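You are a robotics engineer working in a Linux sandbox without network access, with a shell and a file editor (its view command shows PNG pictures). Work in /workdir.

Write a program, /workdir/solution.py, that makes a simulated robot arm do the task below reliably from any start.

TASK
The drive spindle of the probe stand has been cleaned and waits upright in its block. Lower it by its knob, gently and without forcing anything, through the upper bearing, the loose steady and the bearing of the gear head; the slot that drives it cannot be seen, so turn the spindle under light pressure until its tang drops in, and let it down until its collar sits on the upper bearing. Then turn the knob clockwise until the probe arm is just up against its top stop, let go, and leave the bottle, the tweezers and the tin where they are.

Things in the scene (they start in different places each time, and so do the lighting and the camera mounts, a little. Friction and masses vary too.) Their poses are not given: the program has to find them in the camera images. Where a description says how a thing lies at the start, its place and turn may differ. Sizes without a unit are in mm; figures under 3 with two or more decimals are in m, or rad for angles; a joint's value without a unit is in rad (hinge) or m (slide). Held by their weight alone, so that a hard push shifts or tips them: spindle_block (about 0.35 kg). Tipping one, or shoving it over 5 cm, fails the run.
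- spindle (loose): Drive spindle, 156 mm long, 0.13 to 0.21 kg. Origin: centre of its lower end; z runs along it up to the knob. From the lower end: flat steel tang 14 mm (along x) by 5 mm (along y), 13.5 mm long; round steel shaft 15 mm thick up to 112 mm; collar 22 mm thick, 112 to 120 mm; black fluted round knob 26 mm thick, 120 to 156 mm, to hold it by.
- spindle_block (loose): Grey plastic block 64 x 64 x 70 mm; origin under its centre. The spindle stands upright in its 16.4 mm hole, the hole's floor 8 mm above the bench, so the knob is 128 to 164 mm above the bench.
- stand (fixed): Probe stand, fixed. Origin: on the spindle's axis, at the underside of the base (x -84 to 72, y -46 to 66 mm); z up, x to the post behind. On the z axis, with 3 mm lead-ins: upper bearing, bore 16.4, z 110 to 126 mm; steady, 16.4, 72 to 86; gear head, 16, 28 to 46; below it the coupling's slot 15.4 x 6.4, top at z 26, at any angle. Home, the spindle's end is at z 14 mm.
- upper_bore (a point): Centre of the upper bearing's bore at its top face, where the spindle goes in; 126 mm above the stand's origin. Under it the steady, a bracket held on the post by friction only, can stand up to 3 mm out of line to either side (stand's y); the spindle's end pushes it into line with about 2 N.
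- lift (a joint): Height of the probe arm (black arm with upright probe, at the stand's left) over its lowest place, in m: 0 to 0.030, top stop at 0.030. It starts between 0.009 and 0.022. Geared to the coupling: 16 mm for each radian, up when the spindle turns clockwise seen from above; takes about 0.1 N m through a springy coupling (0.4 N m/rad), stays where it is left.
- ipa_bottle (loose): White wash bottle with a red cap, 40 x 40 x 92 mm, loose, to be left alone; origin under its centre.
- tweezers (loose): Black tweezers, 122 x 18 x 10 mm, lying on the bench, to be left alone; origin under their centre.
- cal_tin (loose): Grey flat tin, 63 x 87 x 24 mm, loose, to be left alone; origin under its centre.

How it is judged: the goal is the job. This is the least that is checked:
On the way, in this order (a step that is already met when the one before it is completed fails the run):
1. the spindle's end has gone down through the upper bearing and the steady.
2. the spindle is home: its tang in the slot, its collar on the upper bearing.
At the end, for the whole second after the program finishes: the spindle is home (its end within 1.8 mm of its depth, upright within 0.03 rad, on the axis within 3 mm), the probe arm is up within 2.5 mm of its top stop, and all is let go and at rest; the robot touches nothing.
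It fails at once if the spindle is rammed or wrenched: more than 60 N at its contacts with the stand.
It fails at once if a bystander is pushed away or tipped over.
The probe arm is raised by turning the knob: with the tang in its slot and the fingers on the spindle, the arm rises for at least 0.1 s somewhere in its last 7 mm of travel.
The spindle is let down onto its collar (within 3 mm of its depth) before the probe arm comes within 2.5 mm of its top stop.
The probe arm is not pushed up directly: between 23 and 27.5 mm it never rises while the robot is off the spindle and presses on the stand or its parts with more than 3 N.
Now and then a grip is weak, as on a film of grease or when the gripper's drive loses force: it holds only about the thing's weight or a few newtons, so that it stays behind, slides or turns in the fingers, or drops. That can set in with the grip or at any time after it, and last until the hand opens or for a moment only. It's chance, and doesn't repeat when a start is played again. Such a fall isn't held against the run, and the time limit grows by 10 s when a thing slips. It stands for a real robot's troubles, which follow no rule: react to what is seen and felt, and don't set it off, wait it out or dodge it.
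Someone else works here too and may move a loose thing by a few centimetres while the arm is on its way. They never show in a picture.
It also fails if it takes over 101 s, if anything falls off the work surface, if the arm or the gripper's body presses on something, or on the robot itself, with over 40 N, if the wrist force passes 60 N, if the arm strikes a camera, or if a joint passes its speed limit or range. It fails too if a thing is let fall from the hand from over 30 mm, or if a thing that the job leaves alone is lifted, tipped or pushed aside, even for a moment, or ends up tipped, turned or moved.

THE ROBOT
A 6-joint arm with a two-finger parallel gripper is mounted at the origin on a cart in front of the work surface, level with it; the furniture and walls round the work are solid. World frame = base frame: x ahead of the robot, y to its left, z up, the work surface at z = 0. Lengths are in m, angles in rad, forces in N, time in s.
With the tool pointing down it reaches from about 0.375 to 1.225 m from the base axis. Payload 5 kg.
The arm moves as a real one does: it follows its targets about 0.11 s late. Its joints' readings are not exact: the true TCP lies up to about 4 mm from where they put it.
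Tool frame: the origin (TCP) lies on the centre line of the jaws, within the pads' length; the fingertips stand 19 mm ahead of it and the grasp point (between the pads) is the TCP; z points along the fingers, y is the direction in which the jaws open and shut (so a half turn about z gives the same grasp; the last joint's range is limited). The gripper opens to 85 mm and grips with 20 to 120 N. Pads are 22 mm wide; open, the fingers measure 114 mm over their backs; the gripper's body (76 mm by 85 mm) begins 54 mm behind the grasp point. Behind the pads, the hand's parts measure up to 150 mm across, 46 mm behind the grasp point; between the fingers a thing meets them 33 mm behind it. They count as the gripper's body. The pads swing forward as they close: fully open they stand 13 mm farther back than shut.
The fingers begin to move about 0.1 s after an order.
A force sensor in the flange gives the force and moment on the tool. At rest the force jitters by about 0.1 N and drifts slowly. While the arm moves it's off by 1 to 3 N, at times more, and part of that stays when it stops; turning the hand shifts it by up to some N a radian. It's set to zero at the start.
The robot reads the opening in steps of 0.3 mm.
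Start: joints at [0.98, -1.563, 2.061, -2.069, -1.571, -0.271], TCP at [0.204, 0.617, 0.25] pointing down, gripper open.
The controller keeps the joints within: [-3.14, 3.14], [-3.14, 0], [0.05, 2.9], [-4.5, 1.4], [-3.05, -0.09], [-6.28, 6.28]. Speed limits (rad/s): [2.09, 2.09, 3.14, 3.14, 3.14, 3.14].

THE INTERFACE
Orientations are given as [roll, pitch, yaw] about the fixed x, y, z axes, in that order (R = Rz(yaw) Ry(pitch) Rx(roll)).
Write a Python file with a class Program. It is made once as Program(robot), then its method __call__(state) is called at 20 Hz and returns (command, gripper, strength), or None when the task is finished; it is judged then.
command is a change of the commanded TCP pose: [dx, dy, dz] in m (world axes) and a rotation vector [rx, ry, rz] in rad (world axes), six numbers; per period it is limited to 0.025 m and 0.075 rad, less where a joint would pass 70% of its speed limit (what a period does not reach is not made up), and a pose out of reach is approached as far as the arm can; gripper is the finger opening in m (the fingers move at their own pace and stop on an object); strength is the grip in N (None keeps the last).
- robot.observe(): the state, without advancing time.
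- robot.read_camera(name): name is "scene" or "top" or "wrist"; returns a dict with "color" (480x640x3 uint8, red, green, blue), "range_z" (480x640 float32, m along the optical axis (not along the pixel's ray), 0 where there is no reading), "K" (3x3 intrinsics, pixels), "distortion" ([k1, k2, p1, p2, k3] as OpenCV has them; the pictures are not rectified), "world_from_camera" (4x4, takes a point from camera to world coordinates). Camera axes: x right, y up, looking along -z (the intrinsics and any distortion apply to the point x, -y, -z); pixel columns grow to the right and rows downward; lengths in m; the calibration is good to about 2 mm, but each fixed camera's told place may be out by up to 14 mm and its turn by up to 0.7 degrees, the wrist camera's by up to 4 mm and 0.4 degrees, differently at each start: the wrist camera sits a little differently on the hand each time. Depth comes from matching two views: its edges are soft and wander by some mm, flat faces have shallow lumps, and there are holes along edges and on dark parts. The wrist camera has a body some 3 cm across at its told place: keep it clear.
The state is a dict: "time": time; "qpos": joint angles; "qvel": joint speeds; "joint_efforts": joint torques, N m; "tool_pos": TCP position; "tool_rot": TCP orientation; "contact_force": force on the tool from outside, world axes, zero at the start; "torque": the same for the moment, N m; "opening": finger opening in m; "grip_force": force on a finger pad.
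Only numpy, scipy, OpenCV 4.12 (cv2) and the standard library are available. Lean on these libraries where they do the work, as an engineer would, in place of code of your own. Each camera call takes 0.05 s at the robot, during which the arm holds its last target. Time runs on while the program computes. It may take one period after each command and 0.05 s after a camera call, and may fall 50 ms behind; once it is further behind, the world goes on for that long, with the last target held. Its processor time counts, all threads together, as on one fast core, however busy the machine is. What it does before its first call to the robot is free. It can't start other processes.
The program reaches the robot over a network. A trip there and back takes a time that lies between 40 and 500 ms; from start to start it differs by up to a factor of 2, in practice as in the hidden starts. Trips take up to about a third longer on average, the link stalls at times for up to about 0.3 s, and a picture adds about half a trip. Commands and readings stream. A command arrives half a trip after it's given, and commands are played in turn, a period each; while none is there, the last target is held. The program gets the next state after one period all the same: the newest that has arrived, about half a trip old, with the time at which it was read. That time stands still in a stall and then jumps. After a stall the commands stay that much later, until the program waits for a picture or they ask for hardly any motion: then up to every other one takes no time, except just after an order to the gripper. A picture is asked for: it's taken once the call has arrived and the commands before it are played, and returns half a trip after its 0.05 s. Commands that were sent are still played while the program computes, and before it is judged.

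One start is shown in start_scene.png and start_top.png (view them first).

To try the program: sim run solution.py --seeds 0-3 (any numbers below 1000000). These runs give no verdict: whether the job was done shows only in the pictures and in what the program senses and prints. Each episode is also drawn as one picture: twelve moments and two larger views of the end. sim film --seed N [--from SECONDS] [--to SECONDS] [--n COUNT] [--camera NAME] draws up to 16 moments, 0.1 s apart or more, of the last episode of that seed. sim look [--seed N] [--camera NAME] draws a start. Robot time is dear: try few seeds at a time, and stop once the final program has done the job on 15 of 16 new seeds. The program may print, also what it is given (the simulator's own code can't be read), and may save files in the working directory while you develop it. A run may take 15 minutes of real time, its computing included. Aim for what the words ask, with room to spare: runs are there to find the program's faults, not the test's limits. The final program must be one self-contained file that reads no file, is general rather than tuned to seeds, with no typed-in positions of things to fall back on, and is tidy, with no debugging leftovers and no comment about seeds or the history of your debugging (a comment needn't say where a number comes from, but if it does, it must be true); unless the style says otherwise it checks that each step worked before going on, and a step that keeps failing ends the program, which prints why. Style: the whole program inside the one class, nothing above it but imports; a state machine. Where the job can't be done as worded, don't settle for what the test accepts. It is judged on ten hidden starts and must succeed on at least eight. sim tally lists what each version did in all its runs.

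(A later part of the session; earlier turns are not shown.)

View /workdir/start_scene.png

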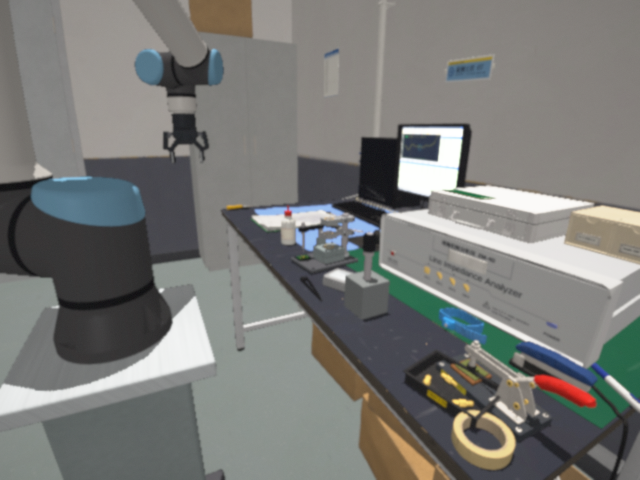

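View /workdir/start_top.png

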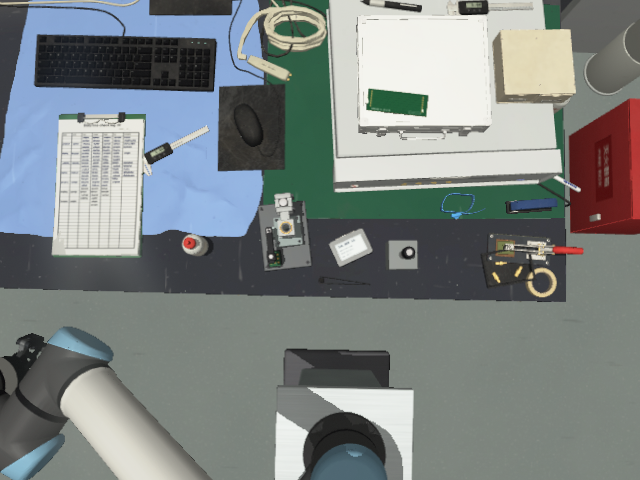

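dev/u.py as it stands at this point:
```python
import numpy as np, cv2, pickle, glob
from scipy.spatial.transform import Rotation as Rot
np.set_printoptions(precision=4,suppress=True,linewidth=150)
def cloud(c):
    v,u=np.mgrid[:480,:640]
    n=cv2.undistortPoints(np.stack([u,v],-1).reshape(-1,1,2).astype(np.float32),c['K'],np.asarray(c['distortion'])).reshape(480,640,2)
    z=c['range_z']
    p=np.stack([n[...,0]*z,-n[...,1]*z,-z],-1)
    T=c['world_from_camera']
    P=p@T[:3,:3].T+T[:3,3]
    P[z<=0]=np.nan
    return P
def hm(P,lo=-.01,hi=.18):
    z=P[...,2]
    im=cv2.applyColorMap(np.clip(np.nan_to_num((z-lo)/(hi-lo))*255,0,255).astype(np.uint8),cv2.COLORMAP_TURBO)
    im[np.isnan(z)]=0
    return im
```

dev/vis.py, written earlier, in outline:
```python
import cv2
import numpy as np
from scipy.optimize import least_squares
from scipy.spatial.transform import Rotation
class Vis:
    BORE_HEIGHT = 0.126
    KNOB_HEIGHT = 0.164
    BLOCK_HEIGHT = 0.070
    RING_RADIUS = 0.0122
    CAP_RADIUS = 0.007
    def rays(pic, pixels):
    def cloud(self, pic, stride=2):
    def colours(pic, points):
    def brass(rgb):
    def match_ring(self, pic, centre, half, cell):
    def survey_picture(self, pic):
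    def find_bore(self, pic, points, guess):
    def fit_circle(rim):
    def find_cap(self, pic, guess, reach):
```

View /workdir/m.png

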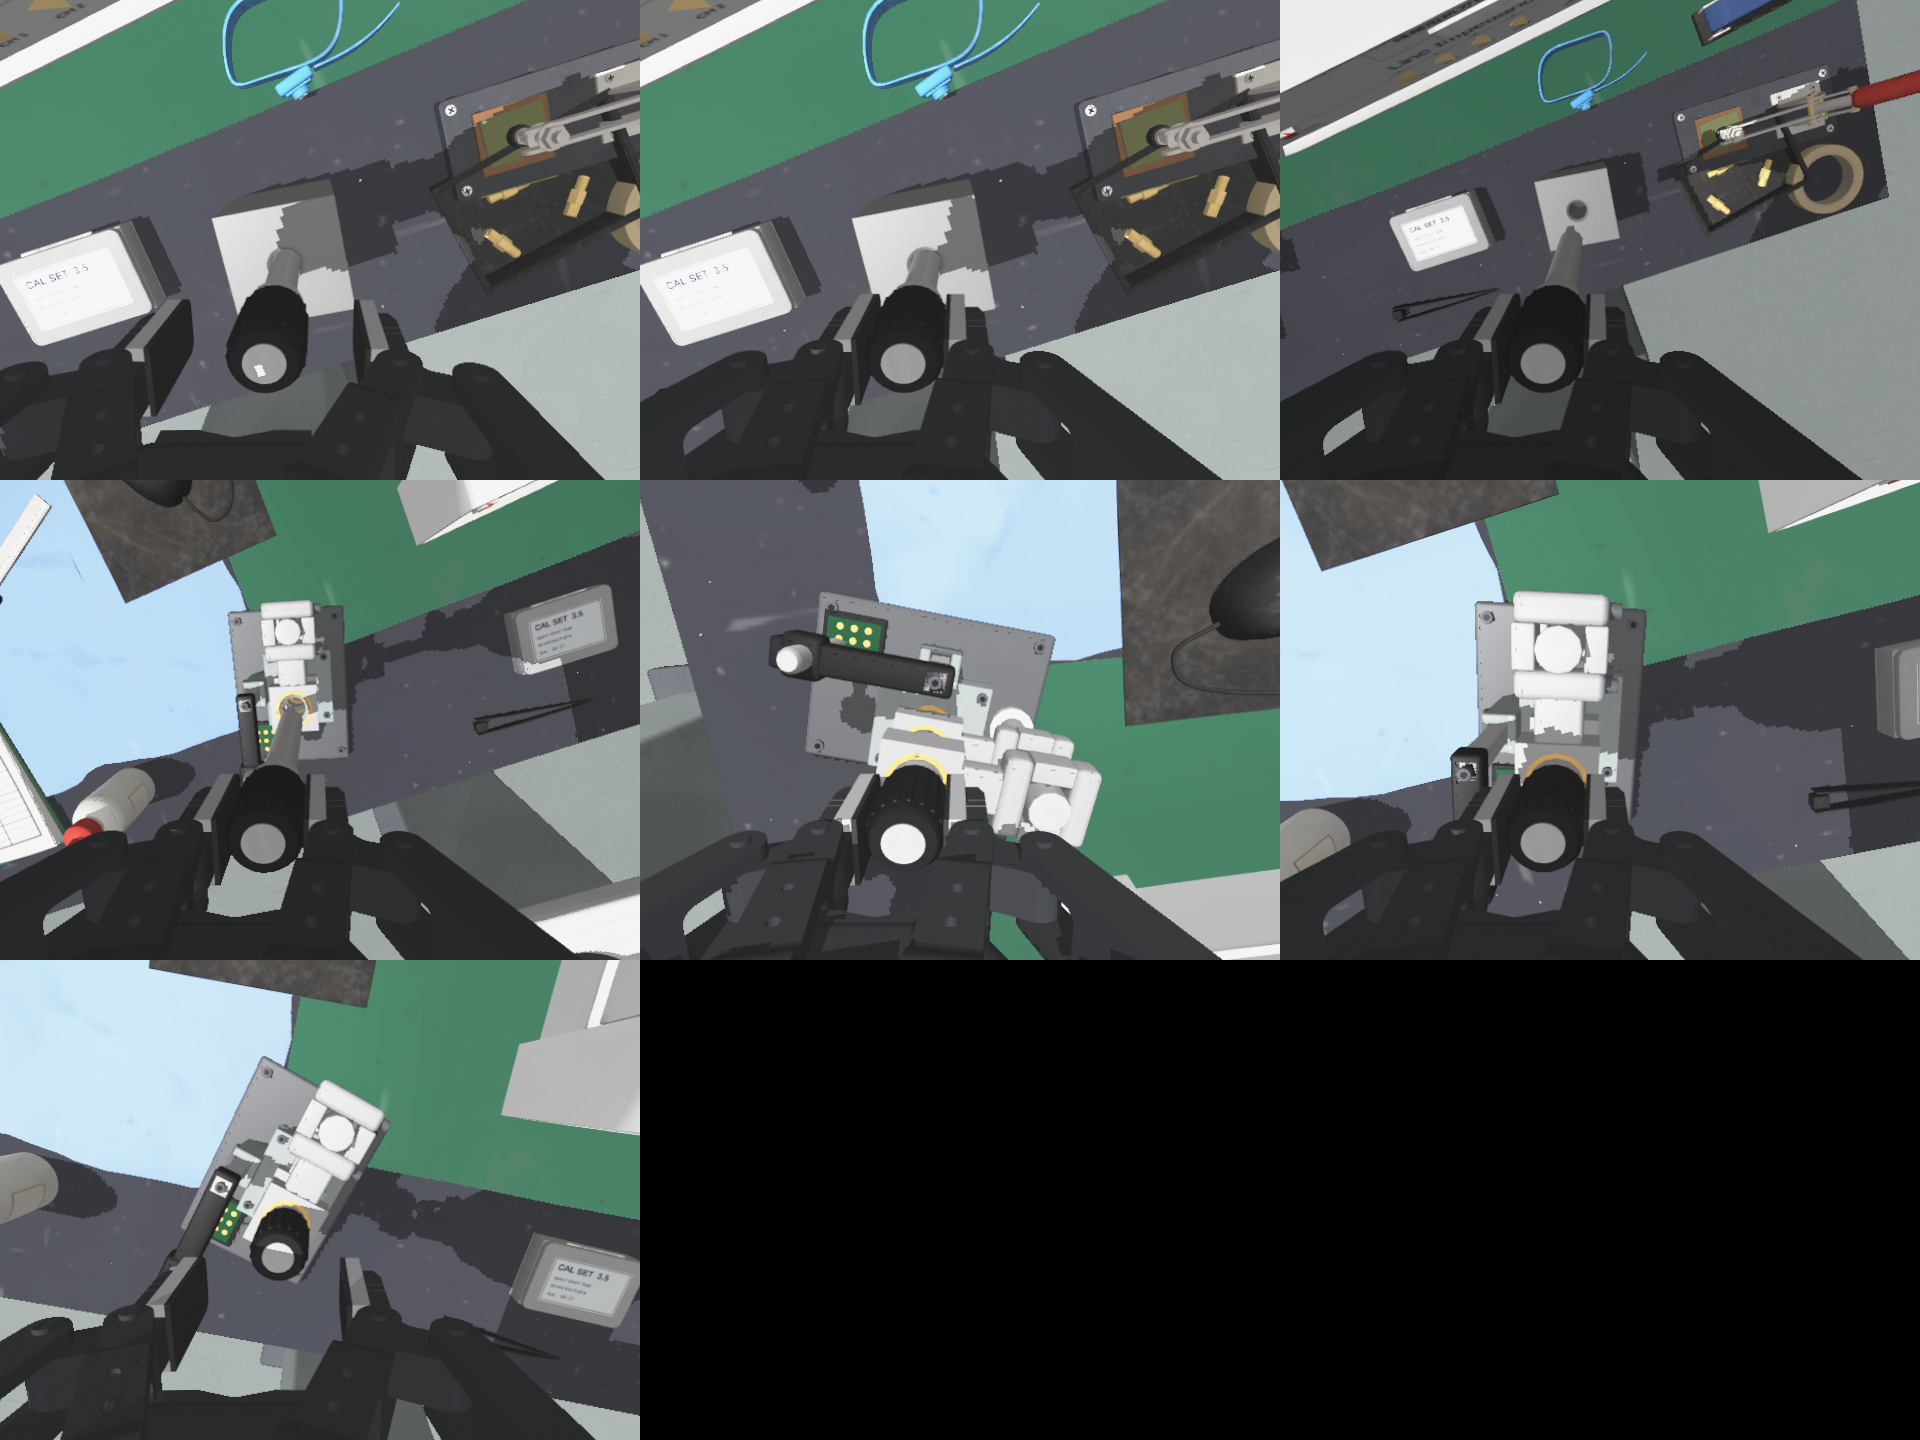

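```bash
cd /workdir/dev; cat > a3.py <<'E'
from u import *
from vis import Vis
V=Vis()
pics,log=pickle.load(open('e2.pkl','rb'))
b=np.array([0.52160776,0.18362769,0.12938364])
ims=[]
for i in (1,0,7,8,9,10):
    t,c,st,p,y=pics[i];P=V.cloud(c,1)
    q=P-b
    if i==1:
        r=np.hypot(q[:,0],q[:,1]);m=(abs(q[:,2])<.003)&(r>.03)&(r<.075);e=q[m,:2].mean(0);e/=np.linalg.norm(e);print(np.arctan2(e[1],e[0]))
    x=q[:,:2]@e;yy=q[:,:2]@[-e[1],e[0]]
    o=[]
    for lo in np.arange(-.07,.02,.01):
        m=(yy>.034)&(yy<.042)&(x>lo)&(x<lo+.01)&(q[:,2]>-.04)&(q[:,2]<.012)
        o.append('%.1f(%d)'%(np.median(q[m,2])*1e3,m.sum()) if m.sum()>5 else '-')
    m=(abs(q[:,2])<.004)&(abs(yy)<.014)&(abs(x)<.014)&(np.hypot(x,yy)>.012)
    print(t,y,o,np.median(q[m,2]))
    im=np.zeros((400,600));m=(q[:,2]<.02)&(abs(x)<.099)&(yy>-.05)&(yy<.08)
    np.maximum.at(im,(((.08-yy[m])*3000).astype(int),((x[m]+.1)*3000).astype(int)),q[m,2]+.06)
    ims.append(cv2.applyColorMap((cv2.dilate(im,np.ones((3,3)))/.08*255).astype(np.uint8),cv2.COLORMAP_TURBO))
cv2.imwrite('../m.png',np.vstack([np.hstack(ims[:3]),np.hstack(ims[3:])]))
E
python3 a3.py
```

View /workdir/m.png

```text
-0.292161903586941
 -0.3500000000000001 ['-14.8(132)', '-13.8(470)', '-20.3(243)', '-20.3(246)', '-20.4(265)', '-20.6(283)', '-20.0(286)', '-21.4(283)', '-'] -4.5146809110052644e-05
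 1.25 ['-10.1(115)', '-9.4(547)', '-20.4(314)', '-20.3(317)', '-20.3(315)', '-20.3(313)', '-19.9(300)', '-20.4(260)', '-'] 6.003131846193943e-05
carry -0.3500000000000001 ['-', '-19.2(41)', '-19.9(128)', '-20.1(126)', '-20.1(130)', '-20.1(124)', '-19.5(133)', '-20.4(105)', '-'] 0.00034812390652982916
seat 1.4649999999999976 ['-18.5(183)', '-9.1(640)', '-20.3(430)', '-20.4(437)', '-20.3(423)', '-20.4(424)', '-20.3(416)', '-20.3(331)', '-'] -3.2429096187863715e-05
turn -0.24500000000000022 ['-', '-', '-', '-', '-', '-7.6(126)', '-7.9(439)', '-9.1(719)', '-'] -9.755877551292924e-05
open 0.20499999999999996 ['-', '-', '-7.5(127)', '-7.9(249)', '-7.8(251)', '-7.9(255)', '-7.9(258)', '-8.6(356)', '-'] 0.0001254783160306444
```

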